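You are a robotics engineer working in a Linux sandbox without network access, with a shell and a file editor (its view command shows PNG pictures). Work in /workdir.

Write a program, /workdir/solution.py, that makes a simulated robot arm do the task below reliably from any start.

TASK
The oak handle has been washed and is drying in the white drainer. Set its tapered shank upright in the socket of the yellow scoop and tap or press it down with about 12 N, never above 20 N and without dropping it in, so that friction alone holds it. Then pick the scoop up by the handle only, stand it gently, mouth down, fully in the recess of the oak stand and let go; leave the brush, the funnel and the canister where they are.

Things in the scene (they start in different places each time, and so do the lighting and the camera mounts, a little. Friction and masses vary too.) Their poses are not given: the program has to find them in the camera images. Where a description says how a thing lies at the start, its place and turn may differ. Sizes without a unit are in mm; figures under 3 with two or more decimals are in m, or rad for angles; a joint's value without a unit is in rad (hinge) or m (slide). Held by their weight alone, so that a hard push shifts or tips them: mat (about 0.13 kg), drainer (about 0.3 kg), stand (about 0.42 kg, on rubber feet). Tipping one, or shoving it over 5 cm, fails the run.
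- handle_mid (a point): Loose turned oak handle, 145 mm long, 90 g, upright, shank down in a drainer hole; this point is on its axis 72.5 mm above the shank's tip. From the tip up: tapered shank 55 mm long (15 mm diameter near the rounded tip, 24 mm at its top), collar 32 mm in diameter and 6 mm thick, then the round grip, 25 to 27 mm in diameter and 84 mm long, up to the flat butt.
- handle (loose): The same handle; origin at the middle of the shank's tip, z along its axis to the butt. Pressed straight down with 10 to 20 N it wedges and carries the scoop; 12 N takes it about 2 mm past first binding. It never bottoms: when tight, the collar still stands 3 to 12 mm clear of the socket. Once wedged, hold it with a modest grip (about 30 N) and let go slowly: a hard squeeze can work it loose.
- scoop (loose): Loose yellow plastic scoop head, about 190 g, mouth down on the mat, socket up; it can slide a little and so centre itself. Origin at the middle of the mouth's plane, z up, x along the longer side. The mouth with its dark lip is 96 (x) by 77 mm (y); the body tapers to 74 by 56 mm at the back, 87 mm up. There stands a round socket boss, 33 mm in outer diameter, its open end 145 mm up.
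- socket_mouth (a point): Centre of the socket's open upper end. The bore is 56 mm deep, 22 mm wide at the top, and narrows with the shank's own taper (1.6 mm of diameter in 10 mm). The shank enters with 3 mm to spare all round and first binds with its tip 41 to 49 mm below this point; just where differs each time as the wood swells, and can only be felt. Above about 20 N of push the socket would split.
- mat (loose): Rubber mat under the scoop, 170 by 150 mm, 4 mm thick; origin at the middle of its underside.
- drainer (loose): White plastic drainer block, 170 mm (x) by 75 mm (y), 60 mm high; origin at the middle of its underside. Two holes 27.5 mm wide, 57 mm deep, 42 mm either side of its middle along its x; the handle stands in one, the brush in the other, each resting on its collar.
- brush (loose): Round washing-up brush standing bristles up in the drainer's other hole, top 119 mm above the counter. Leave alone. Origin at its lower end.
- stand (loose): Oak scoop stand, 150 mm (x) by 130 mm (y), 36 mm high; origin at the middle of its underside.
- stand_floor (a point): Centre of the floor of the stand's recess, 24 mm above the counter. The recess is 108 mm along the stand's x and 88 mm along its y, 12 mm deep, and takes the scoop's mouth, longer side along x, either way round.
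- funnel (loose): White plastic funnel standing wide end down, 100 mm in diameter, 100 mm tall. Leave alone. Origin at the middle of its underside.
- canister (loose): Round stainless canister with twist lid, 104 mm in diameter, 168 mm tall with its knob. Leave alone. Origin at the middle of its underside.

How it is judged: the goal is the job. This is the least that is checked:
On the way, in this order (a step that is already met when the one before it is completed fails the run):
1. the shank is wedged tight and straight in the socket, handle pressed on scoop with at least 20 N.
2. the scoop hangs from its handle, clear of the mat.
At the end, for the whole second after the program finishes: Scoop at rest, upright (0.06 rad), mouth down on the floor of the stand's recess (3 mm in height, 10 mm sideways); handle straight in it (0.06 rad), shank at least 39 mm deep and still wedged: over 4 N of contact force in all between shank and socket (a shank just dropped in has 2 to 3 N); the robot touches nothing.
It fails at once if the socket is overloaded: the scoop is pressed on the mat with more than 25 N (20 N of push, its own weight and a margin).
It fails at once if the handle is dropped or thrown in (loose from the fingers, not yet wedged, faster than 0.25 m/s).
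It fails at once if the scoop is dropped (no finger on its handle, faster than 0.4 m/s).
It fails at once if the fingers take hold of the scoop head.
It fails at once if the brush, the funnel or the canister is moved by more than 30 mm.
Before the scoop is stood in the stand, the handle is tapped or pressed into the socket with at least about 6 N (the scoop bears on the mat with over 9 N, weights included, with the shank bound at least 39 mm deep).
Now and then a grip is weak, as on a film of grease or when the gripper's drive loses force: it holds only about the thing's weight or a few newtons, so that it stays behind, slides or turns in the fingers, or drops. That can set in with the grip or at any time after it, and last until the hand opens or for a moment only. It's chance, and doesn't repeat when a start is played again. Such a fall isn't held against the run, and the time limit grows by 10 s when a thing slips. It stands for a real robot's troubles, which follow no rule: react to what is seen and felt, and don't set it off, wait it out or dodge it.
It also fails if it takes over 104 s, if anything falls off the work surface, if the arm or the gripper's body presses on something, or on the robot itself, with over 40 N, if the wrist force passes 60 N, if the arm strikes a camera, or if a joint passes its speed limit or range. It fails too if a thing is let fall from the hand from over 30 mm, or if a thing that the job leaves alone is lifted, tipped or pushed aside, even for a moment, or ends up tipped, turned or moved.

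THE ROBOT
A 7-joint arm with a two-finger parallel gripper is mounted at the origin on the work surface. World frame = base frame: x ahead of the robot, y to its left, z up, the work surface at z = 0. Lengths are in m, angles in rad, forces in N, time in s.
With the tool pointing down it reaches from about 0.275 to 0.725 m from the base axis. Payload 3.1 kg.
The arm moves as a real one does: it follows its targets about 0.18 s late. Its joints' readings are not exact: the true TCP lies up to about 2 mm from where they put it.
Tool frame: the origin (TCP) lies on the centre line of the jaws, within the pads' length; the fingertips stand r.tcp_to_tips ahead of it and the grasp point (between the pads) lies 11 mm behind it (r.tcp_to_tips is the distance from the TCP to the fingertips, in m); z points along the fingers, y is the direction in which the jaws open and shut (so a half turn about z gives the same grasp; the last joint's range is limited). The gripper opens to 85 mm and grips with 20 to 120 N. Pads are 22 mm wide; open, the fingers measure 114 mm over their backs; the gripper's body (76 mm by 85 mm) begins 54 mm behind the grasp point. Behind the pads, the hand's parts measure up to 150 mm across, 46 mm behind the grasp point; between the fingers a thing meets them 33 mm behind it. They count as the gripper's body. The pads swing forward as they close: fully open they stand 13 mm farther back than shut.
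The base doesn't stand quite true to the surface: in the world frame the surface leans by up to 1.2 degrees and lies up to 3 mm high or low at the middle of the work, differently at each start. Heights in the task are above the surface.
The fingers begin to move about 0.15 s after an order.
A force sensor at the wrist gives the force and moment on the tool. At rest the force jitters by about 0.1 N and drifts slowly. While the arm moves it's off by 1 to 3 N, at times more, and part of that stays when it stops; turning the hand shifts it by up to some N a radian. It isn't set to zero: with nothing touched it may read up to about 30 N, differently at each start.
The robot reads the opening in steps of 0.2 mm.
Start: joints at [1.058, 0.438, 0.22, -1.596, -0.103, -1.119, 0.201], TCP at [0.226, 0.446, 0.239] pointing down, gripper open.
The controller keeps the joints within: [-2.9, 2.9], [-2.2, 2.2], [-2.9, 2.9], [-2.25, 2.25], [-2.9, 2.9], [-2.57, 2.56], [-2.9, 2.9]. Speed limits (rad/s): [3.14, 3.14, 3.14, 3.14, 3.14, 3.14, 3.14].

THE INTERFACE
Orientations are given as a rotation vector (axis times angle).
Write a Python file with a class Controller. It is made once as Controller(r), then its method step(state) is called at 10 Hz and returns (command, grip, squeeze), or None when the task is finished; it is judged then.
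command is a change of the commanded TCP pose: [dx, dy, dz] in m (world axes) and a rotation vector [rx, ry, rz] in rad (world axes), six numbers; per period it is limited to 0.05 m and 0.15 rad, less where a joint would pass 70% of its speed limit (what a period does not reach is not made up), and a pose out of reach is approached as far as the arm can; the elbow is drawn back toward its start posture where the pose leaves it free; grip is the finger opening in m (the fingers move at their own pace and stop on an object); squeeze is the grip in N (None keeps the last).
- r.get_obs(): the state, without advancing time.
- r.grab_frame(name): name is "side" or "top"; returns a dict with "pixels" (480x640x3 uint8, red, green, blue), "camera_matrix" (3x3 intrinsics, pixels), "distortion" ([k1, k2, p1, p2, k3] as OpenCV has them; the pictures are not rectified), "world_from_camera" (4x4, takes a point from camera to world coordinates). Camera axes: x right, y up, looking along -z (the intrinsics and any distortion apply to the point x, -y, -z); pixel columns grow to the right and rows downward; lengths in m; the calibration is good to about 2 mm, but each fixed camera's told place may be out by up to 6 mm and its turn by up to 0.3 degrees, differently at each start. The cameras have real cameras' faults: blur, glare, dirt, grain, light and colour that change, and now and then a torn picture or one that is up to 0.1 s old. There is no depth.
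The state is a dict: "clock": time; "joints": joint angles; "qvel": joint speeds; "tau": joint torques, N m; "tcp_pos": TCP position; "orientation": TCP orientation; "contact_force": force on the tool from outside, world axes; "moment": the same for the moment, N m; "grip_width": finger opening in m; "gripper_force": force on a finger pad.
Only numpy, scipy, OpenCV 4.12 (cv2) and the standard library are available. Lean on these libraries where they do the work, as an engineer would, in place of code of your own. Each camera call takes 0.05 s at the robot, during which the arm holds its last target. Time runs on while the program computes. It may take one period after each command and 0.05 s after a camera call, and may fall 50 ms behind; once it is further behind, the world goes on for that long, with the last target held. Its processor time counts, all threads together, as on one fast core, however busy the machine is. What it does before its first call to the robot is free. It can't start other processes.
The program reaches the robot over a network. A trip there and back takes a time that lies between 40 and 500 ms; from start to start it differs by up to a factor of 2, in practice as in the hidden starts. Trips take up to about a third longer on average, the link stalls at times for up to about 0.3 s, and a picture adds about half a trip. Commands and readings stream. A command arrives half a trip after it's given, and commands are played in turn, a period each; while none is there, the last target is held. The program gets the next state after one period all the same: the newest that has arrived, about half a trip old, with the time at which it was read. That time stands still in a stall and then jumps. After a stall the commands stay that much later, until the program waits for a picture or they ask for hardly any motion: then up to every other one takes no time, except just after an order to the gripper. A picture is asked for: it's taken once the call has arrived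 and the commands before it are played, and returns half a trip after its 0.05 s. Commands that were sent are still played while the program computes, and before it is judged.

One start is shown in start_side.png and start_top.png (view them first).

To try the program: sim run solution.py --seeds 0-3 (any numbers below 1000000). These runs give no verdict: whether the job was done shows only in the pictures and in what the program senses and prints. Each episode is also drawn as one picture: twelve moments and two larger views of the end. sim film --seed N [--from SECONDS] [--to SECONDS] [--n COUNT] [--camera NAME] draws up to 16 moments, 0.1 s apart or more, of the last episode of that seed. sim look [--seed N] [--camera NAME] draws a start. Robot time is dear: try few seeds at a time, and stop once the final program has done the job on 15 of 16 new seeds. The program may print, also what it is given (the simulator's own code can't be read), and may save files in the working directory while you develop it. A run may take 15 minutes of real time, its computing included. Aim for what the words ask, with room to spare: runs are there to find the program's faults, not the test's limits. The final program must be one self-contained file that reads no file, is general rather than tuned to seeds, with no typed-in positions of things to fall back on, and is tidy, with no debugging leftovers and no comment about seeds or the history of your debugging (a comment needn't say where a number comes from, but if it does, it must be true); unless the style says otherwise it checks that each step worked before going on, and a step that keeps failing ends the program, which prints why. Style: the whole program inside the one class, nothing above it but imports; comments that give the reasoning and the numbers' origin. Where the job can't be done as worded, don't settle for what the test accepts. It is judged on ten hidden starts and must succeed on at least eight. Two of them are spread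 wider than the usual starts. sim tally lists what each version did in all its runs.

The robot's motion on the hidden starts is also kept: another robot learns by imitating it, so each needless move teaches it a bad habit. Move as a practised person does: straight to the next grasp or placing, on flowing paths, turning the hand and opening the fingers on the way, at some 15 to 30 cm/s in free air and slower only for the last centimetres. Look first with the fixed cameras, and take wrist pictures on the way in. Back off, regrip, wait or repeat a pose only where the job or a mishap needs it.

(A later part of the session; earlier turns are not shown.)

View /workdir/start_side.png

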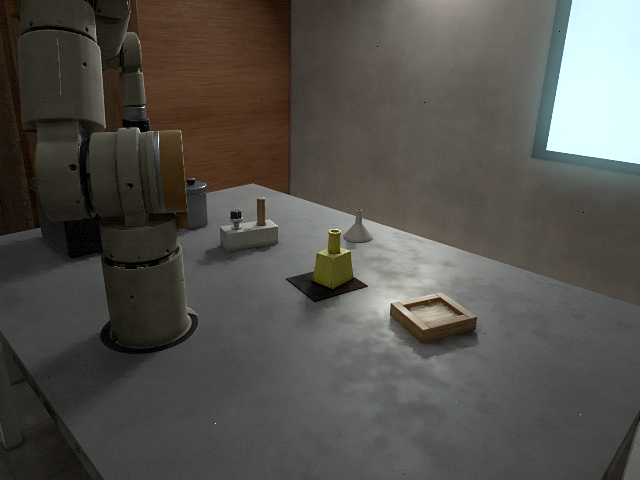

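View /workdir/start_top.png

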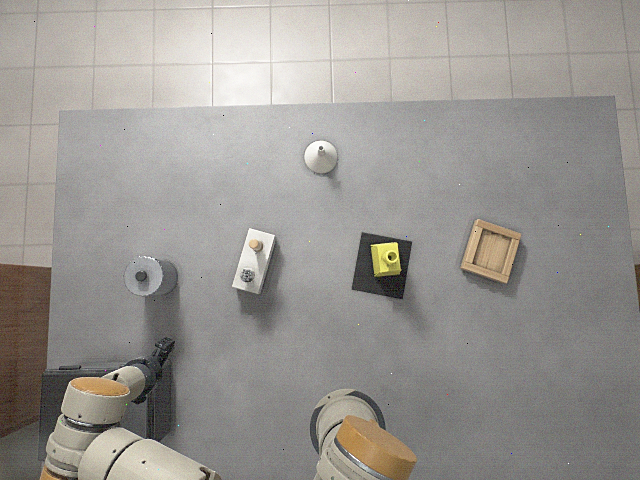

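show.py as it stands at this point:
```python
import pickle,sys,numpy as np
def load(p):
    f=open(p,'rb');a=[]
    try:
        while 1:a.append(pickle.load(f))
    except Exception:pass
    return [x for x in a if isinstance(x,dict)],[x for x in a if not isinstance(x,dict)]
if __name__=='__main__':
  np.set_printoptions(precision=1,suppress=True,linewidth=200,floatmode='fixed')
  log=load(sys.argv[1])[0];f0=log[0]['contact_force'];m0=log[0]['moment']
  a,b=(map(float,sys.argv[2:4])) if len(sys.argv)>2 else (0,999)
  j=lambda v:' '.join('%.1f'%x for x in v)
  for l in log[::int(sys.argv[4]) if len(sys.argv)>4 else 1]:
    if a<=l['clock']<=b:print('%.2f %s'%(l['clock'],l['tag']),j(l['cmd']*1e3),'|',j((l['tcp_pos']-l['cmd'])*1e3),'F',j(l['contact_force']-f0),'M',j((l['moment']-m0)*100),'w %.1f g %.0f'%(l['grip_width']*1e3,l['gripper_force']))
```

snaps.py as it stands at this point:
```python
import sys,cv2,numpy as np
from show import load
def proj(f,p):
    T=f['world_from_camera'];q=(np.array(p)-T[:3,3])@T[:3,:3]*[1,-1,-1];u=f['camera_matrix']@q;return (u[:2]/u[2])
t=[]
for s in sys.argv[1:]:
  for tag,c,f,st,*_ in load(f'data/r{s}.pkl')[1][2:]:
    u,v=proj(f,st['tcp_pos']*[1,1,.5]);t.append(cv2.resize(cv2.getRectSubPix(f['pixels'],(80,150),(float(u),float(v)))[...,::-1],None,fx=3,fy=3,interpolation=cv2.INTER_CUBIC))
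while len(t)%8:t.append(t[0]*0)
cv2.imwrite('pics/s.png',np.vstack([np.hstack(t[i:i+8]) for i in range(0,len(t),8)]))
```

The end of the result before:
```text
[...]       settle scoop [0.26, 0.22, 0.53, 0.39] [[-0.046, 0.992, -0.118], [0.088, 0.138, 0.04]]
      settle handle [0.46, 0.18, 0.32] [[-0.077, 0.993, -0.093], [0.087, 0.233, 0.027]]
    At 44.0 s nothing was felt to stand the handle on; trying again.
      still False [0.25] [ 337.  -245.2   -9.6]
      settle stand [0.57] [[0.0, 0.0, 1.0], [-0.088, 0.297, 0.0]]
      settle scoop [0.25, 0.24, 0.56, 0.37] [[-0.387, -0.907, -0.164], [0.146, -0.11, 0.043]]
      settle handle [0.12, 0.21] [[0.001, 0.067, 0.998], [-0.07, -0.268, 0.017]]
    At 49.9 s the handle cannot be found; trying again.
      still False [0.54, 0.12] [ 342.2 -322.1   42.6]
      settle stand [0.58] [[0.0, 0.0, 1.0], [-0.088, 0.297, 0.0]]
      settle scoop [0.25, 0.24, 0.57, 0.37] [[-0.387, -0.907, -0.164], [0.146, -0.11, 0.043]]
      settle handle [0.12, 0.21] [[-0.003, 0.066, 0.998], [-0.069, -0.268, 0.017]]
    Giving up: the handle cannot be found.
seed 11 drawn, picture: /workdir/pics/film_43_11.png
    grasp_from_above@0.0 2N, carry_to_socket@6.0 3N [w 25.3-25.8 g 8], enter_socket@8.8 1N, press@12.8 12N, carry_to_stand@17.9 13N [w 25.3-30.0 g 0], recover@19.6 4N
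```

```bash
cd /workdir; python3 show.py data/r9.pkl 40.3 46 | cut -c1-150; echo; python3 show.py data/r9.pkl 72.6 75.2; python3 show.py data/r11.pkl 5.8 9 | awk '{printf "%s:%s/%s ",$1,$(NF-2),$NF}'; sim film --seed 11 --from 27 --to 46 --n 16 --camera side; python3 snaps.py 9
```

View /workdir/pics/s.png

```text
40.33 grasp_from_above/grasp 606.9 42.8 206.2 | 0.9 -0.1 21.2 F -0.4 -0.6 -0.4 M -5.1 -6.1 2.6 w 49.9 g 0
40.46 grasp_from_above/grasp 606.9 42.8 207.0 | 0.5 -0.1 9.0 F -0.2 -0.4 -0.4 M -2.9 -6.2 3.9 w 49.9 g 0
40.56 grasp_from_above/grasp 606.9 42.8 207.8 | 0.0 0.1 2.1 F 0.2 0.2 -0.8 M -3.3 -5.5 2.5 w 49.9 g 0
40.66 grasp_from_above/grasp 606.9 42.8 208.6 | -0.1 -0.0 -1.4 F -0.1 -0.3 -0.5 M -3.4 -6.3 3.1 w 49.9 g 0
40.73 grasp_from_above/grasp 606.9 42.8 209.4 | -0.0 -0.0 -3.1 F 0.1 -0.3 -0.3 M -3.2 -7.4 1.5 w 49.9 g 0
40.84 grasp_from_above/grasp 607.0 42.8 210.2 | -0.3 -0.0 -5.1 F 0.0 -0.3 -0.3 M -4.1 -6.7 2.4 w 49.9 g 0
40.96 grasp_from_above/grasp 607.0 42.8 211.0 | -0.4 0.1 -6.8 F 0.0 -0.5 -0.5 M -3.9 -6.7 3.8 w 49.4 g 0
41.05 grasp_from_above/grasp 607.0 42.8 211.0 | 0.1 0.2 -5.7 F -0.1 -0.5 -0.4 M -2.7 -5.8 4.4 w 36.7 g 0
41.13 press/press/feel 607.0 42.8 210.5 | 1.2 0.2 -3.4 F 2.5 -1.9 -0.9 M -20.1 -23.3 3.5 w 25.3 g 31
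41.23 press/press/feel 606.9 42.8 210.0 | 0.5 0.4 -1.6 F -0.2 -0.5 -3.0 M -4.0 -2.8 3.5 w 25.3 g 30
41.33 press/press/feel 606.9 42.8 209.4 | 0.3 0.3 0.1 F 0.1 -0.2 -3.3 M -2.9 -9.2 3.5 w 25.3 g 30
41.46 press/press/feel 606.9 42.8 208.9 | 0.3 0.1 1.9 F -0.2 -0.2 -2.8 M -2.4 -8.9 2.8 w 25.3 g 30
41.57 press/press/feel 606.9 42.8 208.6 | 0.2 0.1 2.4 F 0.0 -0.2 -2.9 M -3.8 -9.3 3.0 w 25.3 g 30
41.64 press/press/feel 606.9 42.8 208.3 | -0.1 0.0 2.4 F -0.0 -0.2 -3.1 M -3.2 -9.0 2.9 w 25.3 g 30
41.69 press/press/feel 606.9 42.8 208.1 | -0.3 -0.1 2.4 F 0.1 -0.5 -3.2 M -3.5 -9.6 2.1 w 25.3 g 30
41.86 press/press/feel 606.9 42.8 207.6 | -1.1 -0.3 2.2 F -0.0 -0.2 -3.0 M -2.8 -8.4 3.2 w 25.3 g 30
41.95 press/press/feel 606.9 42.8 207.0 | -1.5 -0.4 2.3 F -0.3 -0.2 -3.0 M -3.9 -7.2 2.3 w 25.3 g 30
42.02 press/press/feel 606.9 42.8 206.6 | -1.0 -0.3 2.4 F -0.0 -0.2 -3.0 M -2.8 -13.2 3.8 w 25.3 g 30
42.16 press/press/feel 606.9 42.8 206.3 | -0.6 -0.1 2.4 F -0.2 -0.2 -3.0 M -4.5 -9.2 2.7 w 25.3 g 30
42.25 press/press/feel 606.9 42.8 206.0 | -0.4 -0.1 2.4 F -0.1 -0.3 -2.9 M -3.1 -8.3 2.6 w 25.3 g 30
42.37 press/press/feel 606.9 42.8 205.5 | -0.2 -0.1 2.4 F 0.1 -0.3 -3.2 M -3.2 -9.6 2.7 w 25.3 g 30
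42.46 press/press/feel 606.9 42.8 205.2 | -0.3 0.0 2.4 F -0.8 0.2 -0.2 M 8.7 15.4 2.2 w 25.3 g 30
42.55 press/press/feel 606.9 42.8 205.1 | -0.2 0.1 2.4 F -1.8 0.6 2.7 M 18.4 41.4 2.3 w 25.3 g 30
42.67 press/press/feel 606.9 42.8 204.9 | -0.1 0.2 2.4 F -2.5 1.0 5.4 M 30.2 62.7 -0.5 w 25.3 g 30
42.77 press/press/feel 606.9 42.8 204.8 | -0.2 0.2 2.1 F -2.9 1.4 7.1 M 36.4 76.9 -0.7 w 25.3 g 31
42.87 press/press/feel 606.9 42.8 204.7 | -0.2 0.2 1.9 F -3.0 1.7 8.3 M 42.6 85.1 0.1 w 25.3 g 31
42.96 press/press/feel 606.9 42.8 204.6 | -0.1 0.2 1.8 F -3.0 1.7 8.1 M 39.0 84.8 -0.5 w 25.3 g 31
43.07 press/press/feel 606.9 42.8 204.6 | -0.2 0.2 1.6 F -3.3 1.7 8.7 M 41.7 90.1 0.9 w 25.3 g 31
43.16 press/press/feel 606.9 42.8 204.5 | -0.2 0.2 1.7 F -3.4 1.6 9.5 M 44.6 97.0 -1.1 w 25.3 g 31
43.25 press/press/feel 606.9 42.8 204.4 | -0.1 0.2 1.7 F -3.6 1.9 10.2 M 47.7 101.7 -0.4 w 25.3 g 31
43.37 press/press/feel 606.9 42.8 204.4 | -0.1 0.2 1.8 F -3.8 1.9 10.6 M 48.8 106.6 -0.5 w 25.3 g 31
43.47 press/press/feel 606.9 42.8 204.3 | -0.2 0.2 1.6 F -3.7 1.8 9.9 M 45.9 98.9 -2.0 w 25.3 g 31
43.57 press/press/feel 606.9 42.8 204.2 | -0.2 0.2 1.7 F -3.5 1.7 9.8 M 45.7 95.5 -1.2 w 25.3 g 31
43.65 press/press/feel 606.8 42.8 204.2 | -0.2 0.2 1.7 F -3.6 1.8 10.0 M 47.7 94.8 -0.4 w 25.3 g 31
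43.75 press/press/feel 606.8 42.8 204.1 | -0.2 0.2 1.8 F -3.6 1.9 10.6 M 49.5 105.0 0.3 w 25.3 g 31
43.84 press/press/feel 606.8 42.8 204.0 | -0.1 0.2 1.8 F -3.9 1.9 10.9 M 49.4 106.8 -0.1 w 25.3 g 31
43.96 press/press/feel 606.8 42.8 203.9 | -0.2 0.2 1.9 F -3.7 1.9 11.1 M 50.5 105.7 -2.3 w 25.3 g 31
44.06 press/press/feel 606.8 42.8 203.9 | -0.2 0.2 1.9 F -3.7 2.0 11.3 M 52.5 105.5 -1.7 w 25.3 g 31
44.15 press/press/feel 606.9 42.8 205.8 | -0.1 0.2 0.0 F -4.1 2.0 12.1 M 54.6 121.1 -2.4 w 25.3 g 31
44.26 carry_to_stand/move 606.9 42.8 209.5 | 0.1 -0.3 -4.9 F -0.6 -0.2 -0.3 M -3.8 -0.6 0.6 w 25.8 g 9
44.36 carry_to_stand/move 607.1 42.8 218.9 | -0.1 -0.2 -14.3 F -0.4 -0.0 0.2 M -5.5 -3.4 3.0 w 25.8 g 6
44.47 carry_to_stand/move 607.4 42.8 234.1 | -0.5 -0.2 -29.8 F -0.4 -0.2 0.1 M -8.9 -7.5 2.3 w 25.8 g 6
44.52 carry_to_stand/move 607.7 42.8 253.5 | -0.7 -0.1 -49.3 F -0.3 -0.4 0.4 M -7.7 -5.0 2.3 w 25.8 g 6
44.66 carry_to_stand/move 603.0 27.1 262.3 | 4.5 16.0 -57.0 F 0.7 -0.2 -0.8 M -7.6 -14.7 2.8 w 25.8 g 6
44.76 carry_to_stand/move 597.4 8.7 265.5 | 7.9 34.2 -56.9 F 0.8 -1.3 -5.8 M -41.3 -47.9 5.3 w 25.3 g 35
44.86 carry_to_stand/move 591.7 -10.0 267.6 | 13.6 53.2 -49.7 F -0.2 0.2 -1.8 M 15.0 15.8 2.2 w 25.3 g 31
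44.96 carry_to_stand/move 586.0 -28.6 269.1 | 20.7 71.7 -36.4 F -0.5 -0.5 -1.6 M 8.9 13.1 2.7 w 25.3 g 31
45.07 carry_to_stand/move 580.3 -47.3 270.2 | 26.9 87.6 -21.0 F 1.0 1.9 -1.4 M 30.3 -7.1 1.5 w 25.3 g 31
45.17 carry_to_stand/move 574.6 -66.0 271.0 | 30.8 92.6 -11.0 F 0.9 -1.4 -0.6 M -5.3 -8.3 2.1 w 25.3 g 31
45.26 carry_to_stand/move 568.8 -84.7 271.7 | 32.8 96.9 -5.9 F 0.6 0.0 -0.4 M 3.2 -9.4 3.3 w 25.3 g 31
45.37 carry_to_stand/move 563.1 -103.4 272.2 | 29.9 94.5 -3.6 F -0.6 -0.5 -1.3 M -3.6 -7.2 1.5 w 25.3 g 31
45.47 carry_to_stand/move 557.4 -122.2 272.6 | 29.6 94.8 -1.9 F 0.7 0.3 -1.0 M -3.7 -8.5 2.1 w 25.3 g 31
45.57 carry_to_stand/move 551.6 -140.9 272.8 | 29.7 94.9 -0.7 F 0.1 0.2 -1.4 M -2.4 -6.9 1.5 w 25.3 g 31
45.65 carry_to_stand/move 545.9 -159.6 273.0 | 30.6 98.1 -0.0 F -0.0 -0.0 -0.6 M -3.3 -5.7 1.6 w 25.3 g 31
45.77 carry_to_stand/move 540.2 -178.3 273.1 | 29.6 95.0 0.8 F 0.6 -0.4 -0.9 M -2.2 -6.2 2.0 w 25.3 g 31
45.87 carry_to_stand/move 534.4 -197.0 273.2 | 29.6 95.0 1.3 F -0.4 0.4 -1.2 M -2.4 -6.8 1.5 w 25.3 g 31
45.97 carry_to_stand/move 528.7 -215.7 273.1 | 29.5 95.1 1.9 F 0.9 -0.4 -1.0 M -3.3 -5.4 0.8 w 25.3 g 31

72.67 carry_to_stand/wait 474.0 -377.9 256.8 | 3.0 10.5 7.3 F -0.0 -0.3 -3.1 M -9.8 -1.4 -2.3 w 25.3 g 30
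72.77 set_down/set_down/move 474.3 -378.4 254.2 | -0.0 5.6 6.9 F 0.1 -0.6 -3.4 M -8.8 -1.6 -1.0 w 25.3 g 30
73.29 set_down/set_down/move 474.6 -378.9 248.8 | 0.2 0.8 9.4 F -0.2 -0.3 -3.1 M 0.4 -0.1 -1.7 w 25.3 g 30
73.38 set_down/set_down/move 474.7 -379.2 243.3 | 0.1 0.9 14.9 F -0.2 -0.3 -3.1 M -0.4 -1.3 -1.2 w 25.3 g 30
73.45 set_down/set_down/move 474.6 -379.3 237.8 | -0.0 1.0 20.2 F -0.1 -0.3 -3.0 M -2.8 -0.6 -1.8 w 25.3 g 30
73.58 set_down/set_down/move 474.6 -379.4 233.8 | -0.1 1.1 22.7 F -0.3 -0.4 -2.8 M 0.4 -0.4 -3.3 w 25.3 g 30
73.71 set_down/set_down/move 474.6 -379.4 232.3 | 0.4 0.8 19.8 F -0.5 -0.2 -2.9 M -2.9 -0.5 -0.6 w 25.3 g 30
73.81 set_down/set_down/feel 474.6 -379.4 232.2 | 1.0 1.3 14.6 F -0.6 -0.2 -3.2 M 0.6 -1.0 0.4 w 25.3 g 30
73.89 set_down/set_down/feel 474.7 -379.3 242.6 | 0.6 1.4 -0.0 F -4.2 1.9 10.3 M 37.4 93.4 0.6 w 25.3 g 32
74.01 leave/let_go/wait 474.7 -379.3 242.6 | -1.2 -1.2 -2.7 F -7.3 1.9 23.4 M 76.9 156.2 -1.5 w 25.3 g 33
74.08 leave/let_go/wait 474.7 -379.3 242.6 | -1.1 -1.8 -3.9 F -5.6 1.2 21.8 M 57.8 98.5 -2.9 w 25.3 g 33
74.15 leave/let_go/wait 474.7 -379.3 242.6 | -0.8 -1.8 -5.5 F -7.1 0.9 25.8 M 31.8 135.2 -2.8 w 25.3 g 33
74.30 leave/let_go/wait 474.7 -379.3 242.6 | -1.0 -2.0 -5.7 F -4.7 0.6 20.5 M 24.2 68.6 -2.4 w 25.3 g 33
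74.41 leave/let_go/wait 474.7 -379.3 242.6 | -1.2 -1.7 -4.9 F -1.7 0.1 13.1 M -3.0 -14.2 -3.1 w 25.3 g 32
74.51 leave/let_go/wait 474.7 -379.3 242.6 | -1.2 -0.9 -4.5 F -1.1 -0.2 3.4 M -0.4 18.3 -1.9 w 26.3 g 2
74.61 leave/move 474.8 -379.3 245.6 | -1.6 -0.2 -8.0 F -0.6 -0.2 0.4 M 0.9 12.5 -2.3 w 27.1 g 0
74.70 leave/move 474.9 -379.3 253.5 | -1.8 0.6 -16.0 F -0.9 -0.0 -0.5 M 3.7 12.7 -1.1 w 27.8 g 0
74.81 leave/move 475.1 -379.3 266.2 | -1.1 0.5 -26.7 F -0.7 0.1 -0.9 M 2.0 7.5 -2.1 w 29.0 g 0
74.89 leave/move 475.4 -379.3 279.7 | -1.0 0.1 -38.7 F -0.5 -0.3 -0.7 M 0.5 7.2 -1.6 w 29.3 g 0
74.97 leave/move 475.6 -379.3 291.3 | -1.2 0.1 -49.1 F -0.5 -0.2 -0.8 M 1.8 7.1 -0.3 w 40.1 g 0
75.08 leave/move 475.7 -379.3 300.3 | -1.5 0.2 -54.8 F -0.5 -0.2 -1.2 M 0.2 7.0 -2.0 w 49.9 g 0
5.80:46.5/0 5.92:28.0/0 6.01:25.3/30 6.10:25.3/30 6.22:25.3/30 6.32:25.3/30 6.38:25.3/30 6.51:25.3/30 6.62:25.3/31 6.71:25.3/31 6.83:25.3/31 6.92:25.3/31 7.02:25.3/31 7.12:25.3/31 7.18:25.3/31 7.32:25.8/8 7.42:25.8/8 7.51:25.3/31 7.62:25.3/31 7.71:25.3/31 7.82:25.3/31 7.92:25.3/31 8.02:25.3/31 8.12:25.3/31 8.21:25.3/31 8.32:25.3/31 8.42:25.3/31 8.47:25.3/31 8.62:25.3/31 8.72:25.3/31 8.82:25.3/31 picture: /workdir/pics/part_1_11.png
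```

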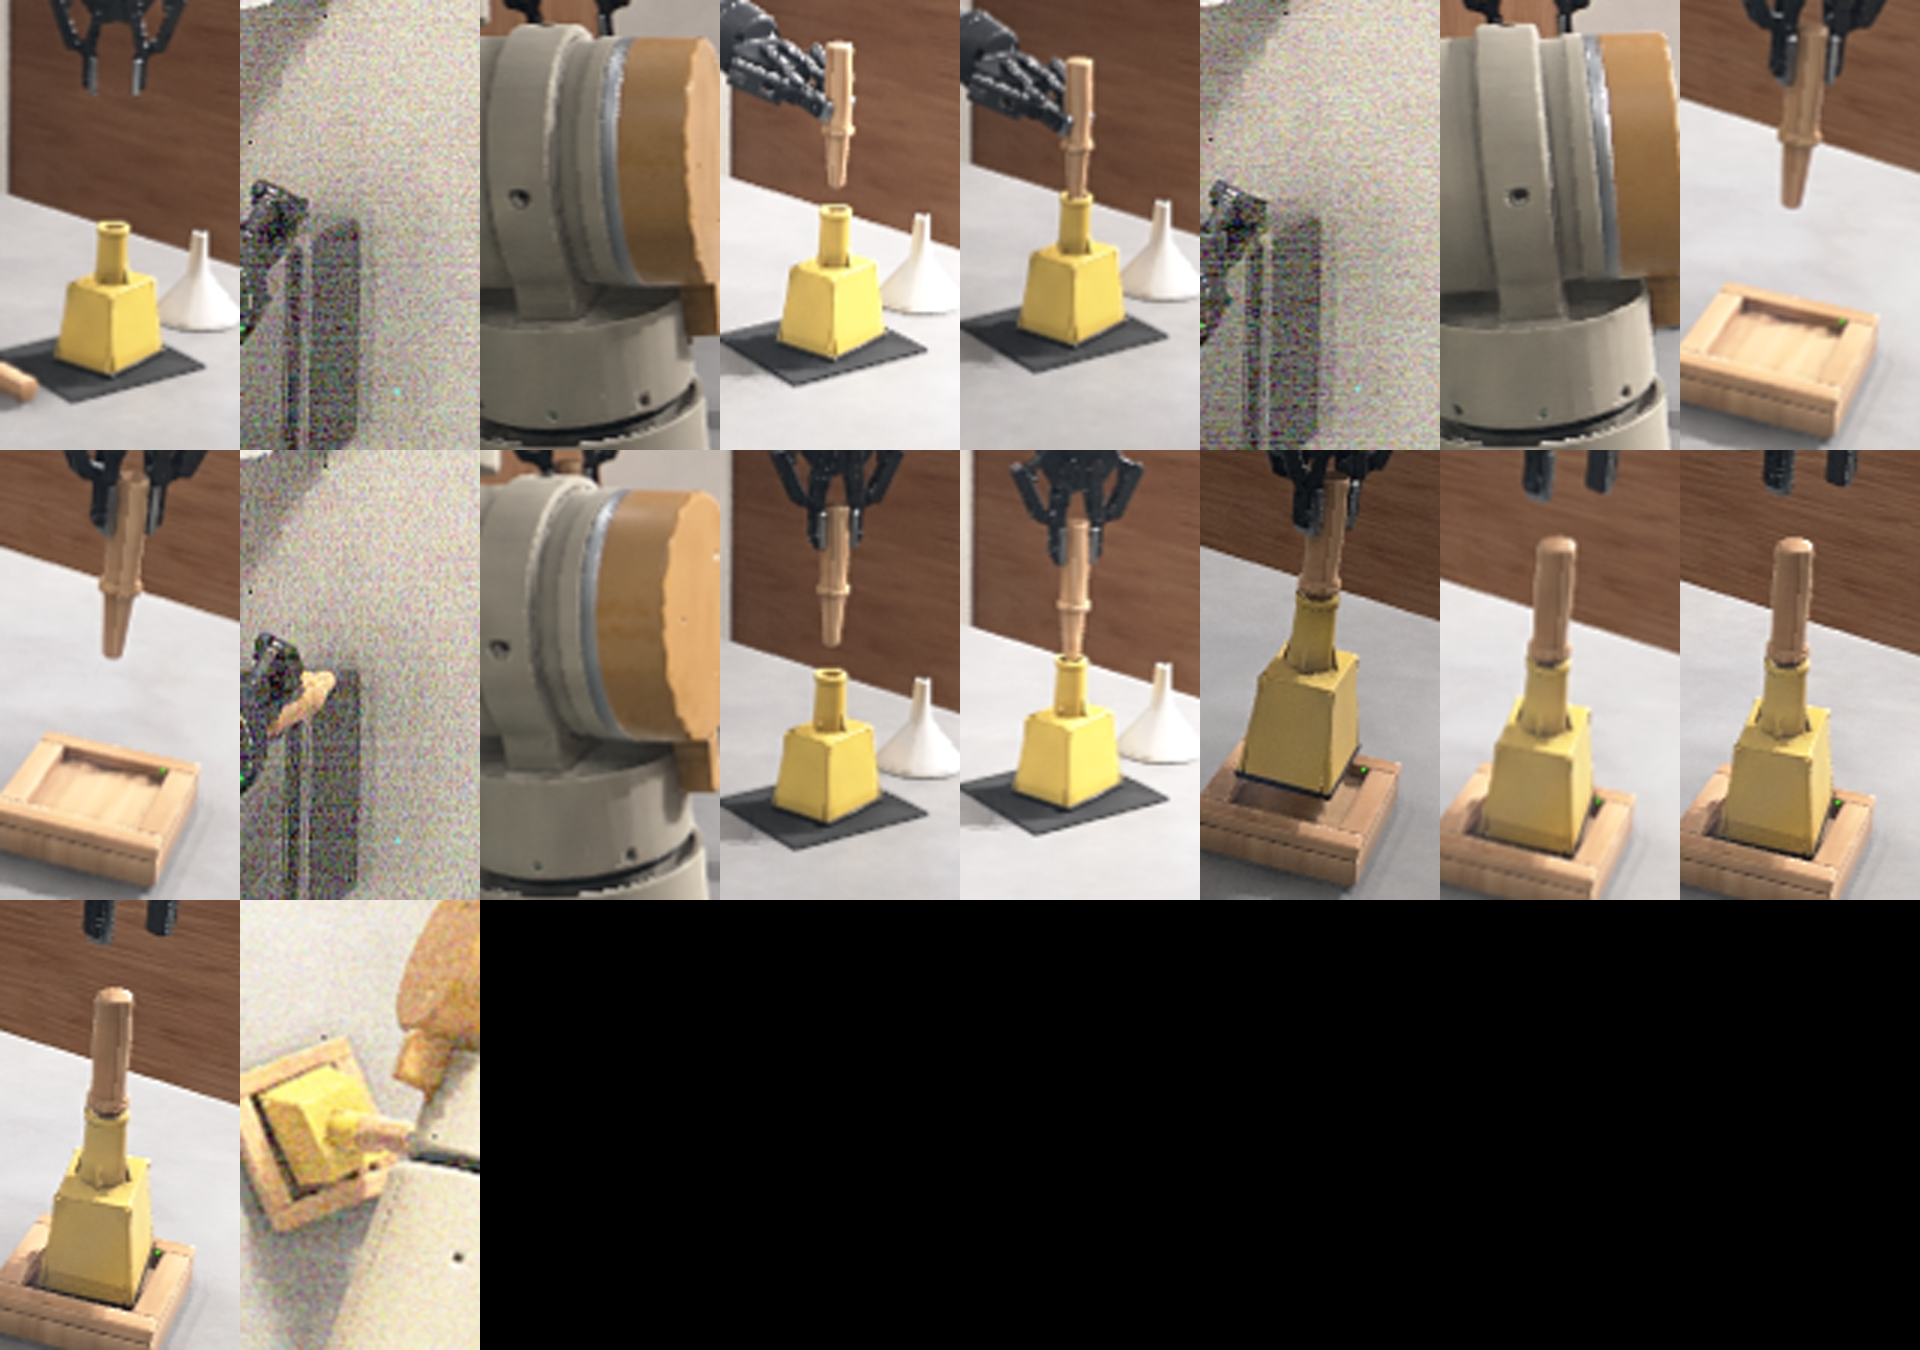

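View /workdir/pics/part_1_11.png

```bash
cd /workdir; python3 show.py data/r11.pkl 29.3 32 | cut -c1-150;python3 show.py data/r11.pkl 32 39 5| cut -c1-150
```

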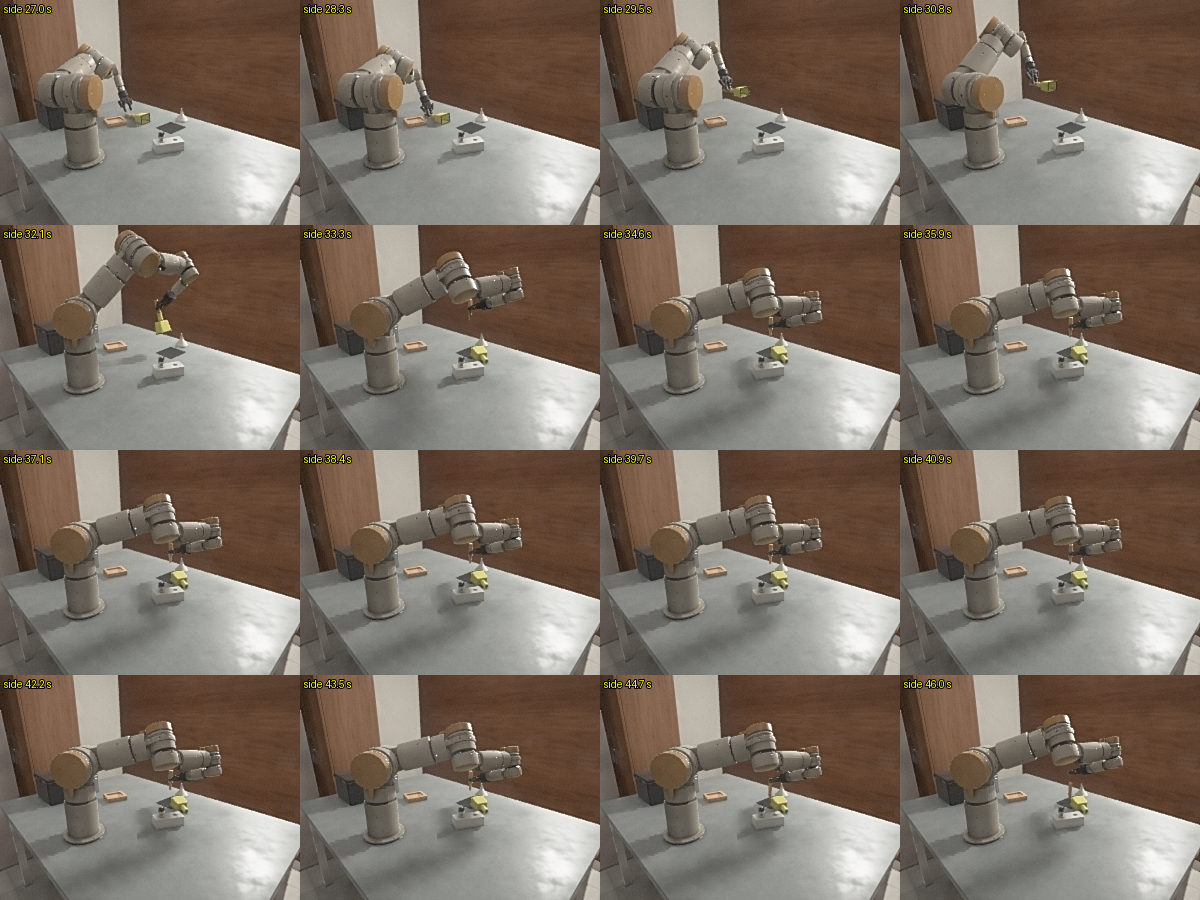

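```text
29.30 recover/stand_up/move 578.9 319.1 267.2 | 1.9 -0.2 -73.8 F 0.9 0.7 -2.7 M 81.4 9.9 -0.8 w 24.6 g 30
29.39 recover/stand_up/move 578.8 319.2 275.3 | 2.0 0.7 -61.7 F 1.0 -0.9 -2.2 M 74.6 3.1 1.2 w 24.6 g 30
29.45 recover/stand_up/move 578.8 319.2 280.5 | 0.7 3.1 -55.7 F 1.0 0.2 -2.1 M 79.3 5.1 1.4 w 24.6 g 30
29.59 recover/stand_up/move 578.7 319.3 282.8 | -2.4 5.9 -37.0 F 0.2 0.4 -2.9 M 89.3 12.3 -2.1 w 24.6 g 30
29.70 recover/stand_up/move 579.2 317.5 283.0 | -2.4 5.3 -22.6 F 0.5 -0.5 -2.2 M 76.1 4.8 0.8 w 24.6 g 30
29.78 recover/stand_up/move 580.0 313.9 283.4 | -3.3 8.0 -14.6 F 0.6 0.4 -2.0 M 83.6 6.2 -1.1 w 24.6 g 30
29.89 recover/stand_up/move 581.3 308.4 284.0 | -4.6 13.3 -7.3 F 0.0 0.1 -2.5 M 86.1 7.5 -0.9 w 24.6 g 30
29.99 recover/stand_up/move 583.1 300.8 284.9 | -6.1 20.7 -1.9 F 0.2 0.1 -0.4 M 74.0 5.5 0.5 w 24.6 g 30
30.07 recover/stand_up/move 585.3 291.4 285.9 | -7.9 29.5 -3.0 F 0.4 0.9 -3.0 M 102.1 4.5 0.6 w 24.6 g 31
30.17 recover/stand_up/move 588.0 279.9 287.2 | -10.9 37.0 -3.2 F -0.7 -0.5 -2.1 M 73.1 12.8 -8.0 w 24.6 g 31
30.29 recover/stand_up/move 591.1 266.5 288.8 | -12.4 46.0 -3.0 F -0.1 0.3 -2.5 M 89.0 8.0 0.3 w 24.6 g 31
30.38 recover/stand_up/move 594.7 251.5 290.5 | -14.3 55.6 -3.2 F 0.1 0.2 -2.5 M 88.8 7.5 -0.9 w 24.6 g 31
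30.50 recover/stand_up/move 598.2 236.3 292.2 | -15.4 61.9 -3.5 F -0.4 0.8 -2.9 M 88.4 7.4 -0.2 w 24.6 g 30
30.60 recover/stand_up/move 601.8 221.1 293.9 | -16.3 67.7 -4.2 F 0.0 0.9 -2.8 M 88.3 9.1 -0.4 w 24.6 g 30
30.69 recover/stand_up/move 605.4 205.9 295.6 | -16.9 72.5 -4.7 F 0.1 0.2 -2.6 M 87.5 8.6 -1.8 w 24.6 g 30
30.80 recover/stand_up/move 609.0 190.8 297.3 | -16.4 72.8 -4.3 F -0.6 0.1 -3.3 M 81.0 7.9 -1.0 w 24.6 g 30
30.88 recover/stand_up/move 612.5 175.6 299.0 | -17.2 76.7 -4.5 F 0.2 0.4 -2.0 M 72.7 7.3 -1.0 w 24.6 g 30
30.99 recover/stand_up/move 616.1 160.4 300.7 | -16.7 73.8 -4.1 F 0.4 0.1 -2.6 M 63.2 5.8 -0.6 w 24.6 g 30
31.07 recover/stand_up/move 619.7 145.2 302.5 | -18.0 77.2 -4.6 F 0.2 0.1 -2.5 M 55.6 4.9 -1.3 w 24.6 g 30
31.19 recover/stand_up/move 623.2 130.0 304.2 | -17.9 72.9 -4.4 F -0.1 0.2 -2.4 M 39.7 4.9 0.6 w 24.6 g 30
31.29 recover/stand_up/move 626.8 114.8 305.9 | -18.8 72.6 -4.7 F 0.6 0.2 -1.8 M 25.7 3.4 -1.5 w 24.6 g 30
31.38 recover/stand_up/move 630.4 99.6 307.6 | -19.9 73.7 -5.2 F -0.0 -0.1 -2.8 M 10.4 2.6 -1.6 w 24.6 g 30
31.49 recover/stand_up/move 634.0 84.4 309.3 | -20.3 72.3 -5.6 F 0.5 -0.5 -2.3 M -8.8 1.5 -1.8 w 24.6 g 30
31.59 recover/stand_up/move 637.4 69.8 311.0 | -20.5 71.4 -6.1 F 0.0 0.7 -2.4 M -18.6 -4.1 -2.4 w 24.6 g 30
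31.69 recover/stand_up/move 640.6 56.1 312.5 | -21.2 66.9 -4.8 F 0.1 -1.4 -1.6 M -54.6 -4.9 -4.8 w 24.6 g 31
31.78 recover/stand_up/move 643.6 43.3 314.0 | -21.2 67.3 -5.6 F -0.8 0.2 -2.5 M -52.5 11.2 1.8 w 24.6 g 30
31.88 recover/stand_up/move 646.4 31.6 315.3 | -18.5 65.3 -5.6 F -0.1 -0.1 -2.8 M -74.5 -3.4 -5.9 w 24.6 g 31
32.00 recover/stand_up/move 648.9 20.8 316.5 | -16.3 57.2 -5.7 F 0.9 -1.2 -2.7 M -92.7 -2.4 -5.2 w 24.6 g 31
32.29 recover/stand_up/move 655.1 -5.6 319.5 | -12.3 45.0 -4.8 F -0.4 -0.5 -1.0 M -94.7 0.1 -5.6 w 24.6 g 31
32.78 recover/stand_up/move 660.8 -29.9 322.2 | -6.5 24.2 -0.3 F -0.1 -0.5 -1.4 M -103.3 -0.7 -7.1 w 24.6 g 31
33.29 recover/stand_up/move 663.0 -33.2 293.8 | -2.3 3.3 29.0 F 0.2 -0.5 -1.4 M -103.2 0.1 -8.6 w 24.6 g 31
33.80 recover/stand_up/move 667.1 -34.1 211.6 | -3.3 -1.0 72.6 F 0.5 -0.3 -1.5 M -98.4 2.0 -9.0 w 24.6 g 31
34.27 recover/stand_up/wait 667.9 -34.2 196.8 | -1.5 -0.4 13.9 F 0.0 -1.1 -1.5 M -103.7 1.6 -8.9 w 24.6 g 31
34.73 recover/stand_up/wait 667.9 -34.2 196.8 | 0.2 0.4 0.9 F 0.1 -0.2 -1.3 M -102.5 1.2 -6.8 w 24.6 g 31
35.28 recover/stand_up/feel 667.9 -34.2 195.3 | 0.3 1.4 2.0 F 0.3 -0.2 -0.9 M -102.6 1.1 -7.7 w 24.6 g 31
35.78 recover/stand_up/feel 667.9 -34.2 193.8 | -0.1 0.0 2.0 F 0.1 -0.2 -1.1 M -102.3 0.1 -8.4 w 24.6 g 31
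36.28 recover/stand_up/feel 667.9 -34.2 192.5 | -0.1 0.0 2.0 F 0.2 -0.3 -1.2 M -102.3 1.5 -7.4 w 24.6 g 31
36.78 recover/stand_up/feel 667.9 -34.2 191.1 | -0.1 0.0 2.0 F 0.2 -0.4 -1.1 M -102.8 1.6 -7.3 w 24.6 g 31
37.27 recover/stand_up/feel 667.9 -34.3 189.5 | -0.1 0.0 2.0 F -0.0 -0.2 -1.3 M -100.5 2.2 -7.6 w 24.6 g 31
37.78 recover/stand_up/feel 667.9 -34.3 187.8 | -0.1 0.0 2.0 F 0.2 -0.3 -1.1 M -102.3 0.7 -8.0 w 24.6 g 31
38.30 recover/stand_up/feel 667.9 -34.3 186.0 | -0.2 0.1 2.0 F 0.1 -0.3 -1.2 M -103.5 1.6 -7.6 w 24.6 g 31
38.77 recover/stand_up/feel 667.9 -34.3 184.2 | -0.4 0.3 2.0 F -0.0 -0.3 -0.8 M -102.0 1.4 -6.8 w 24.6 g 31
```

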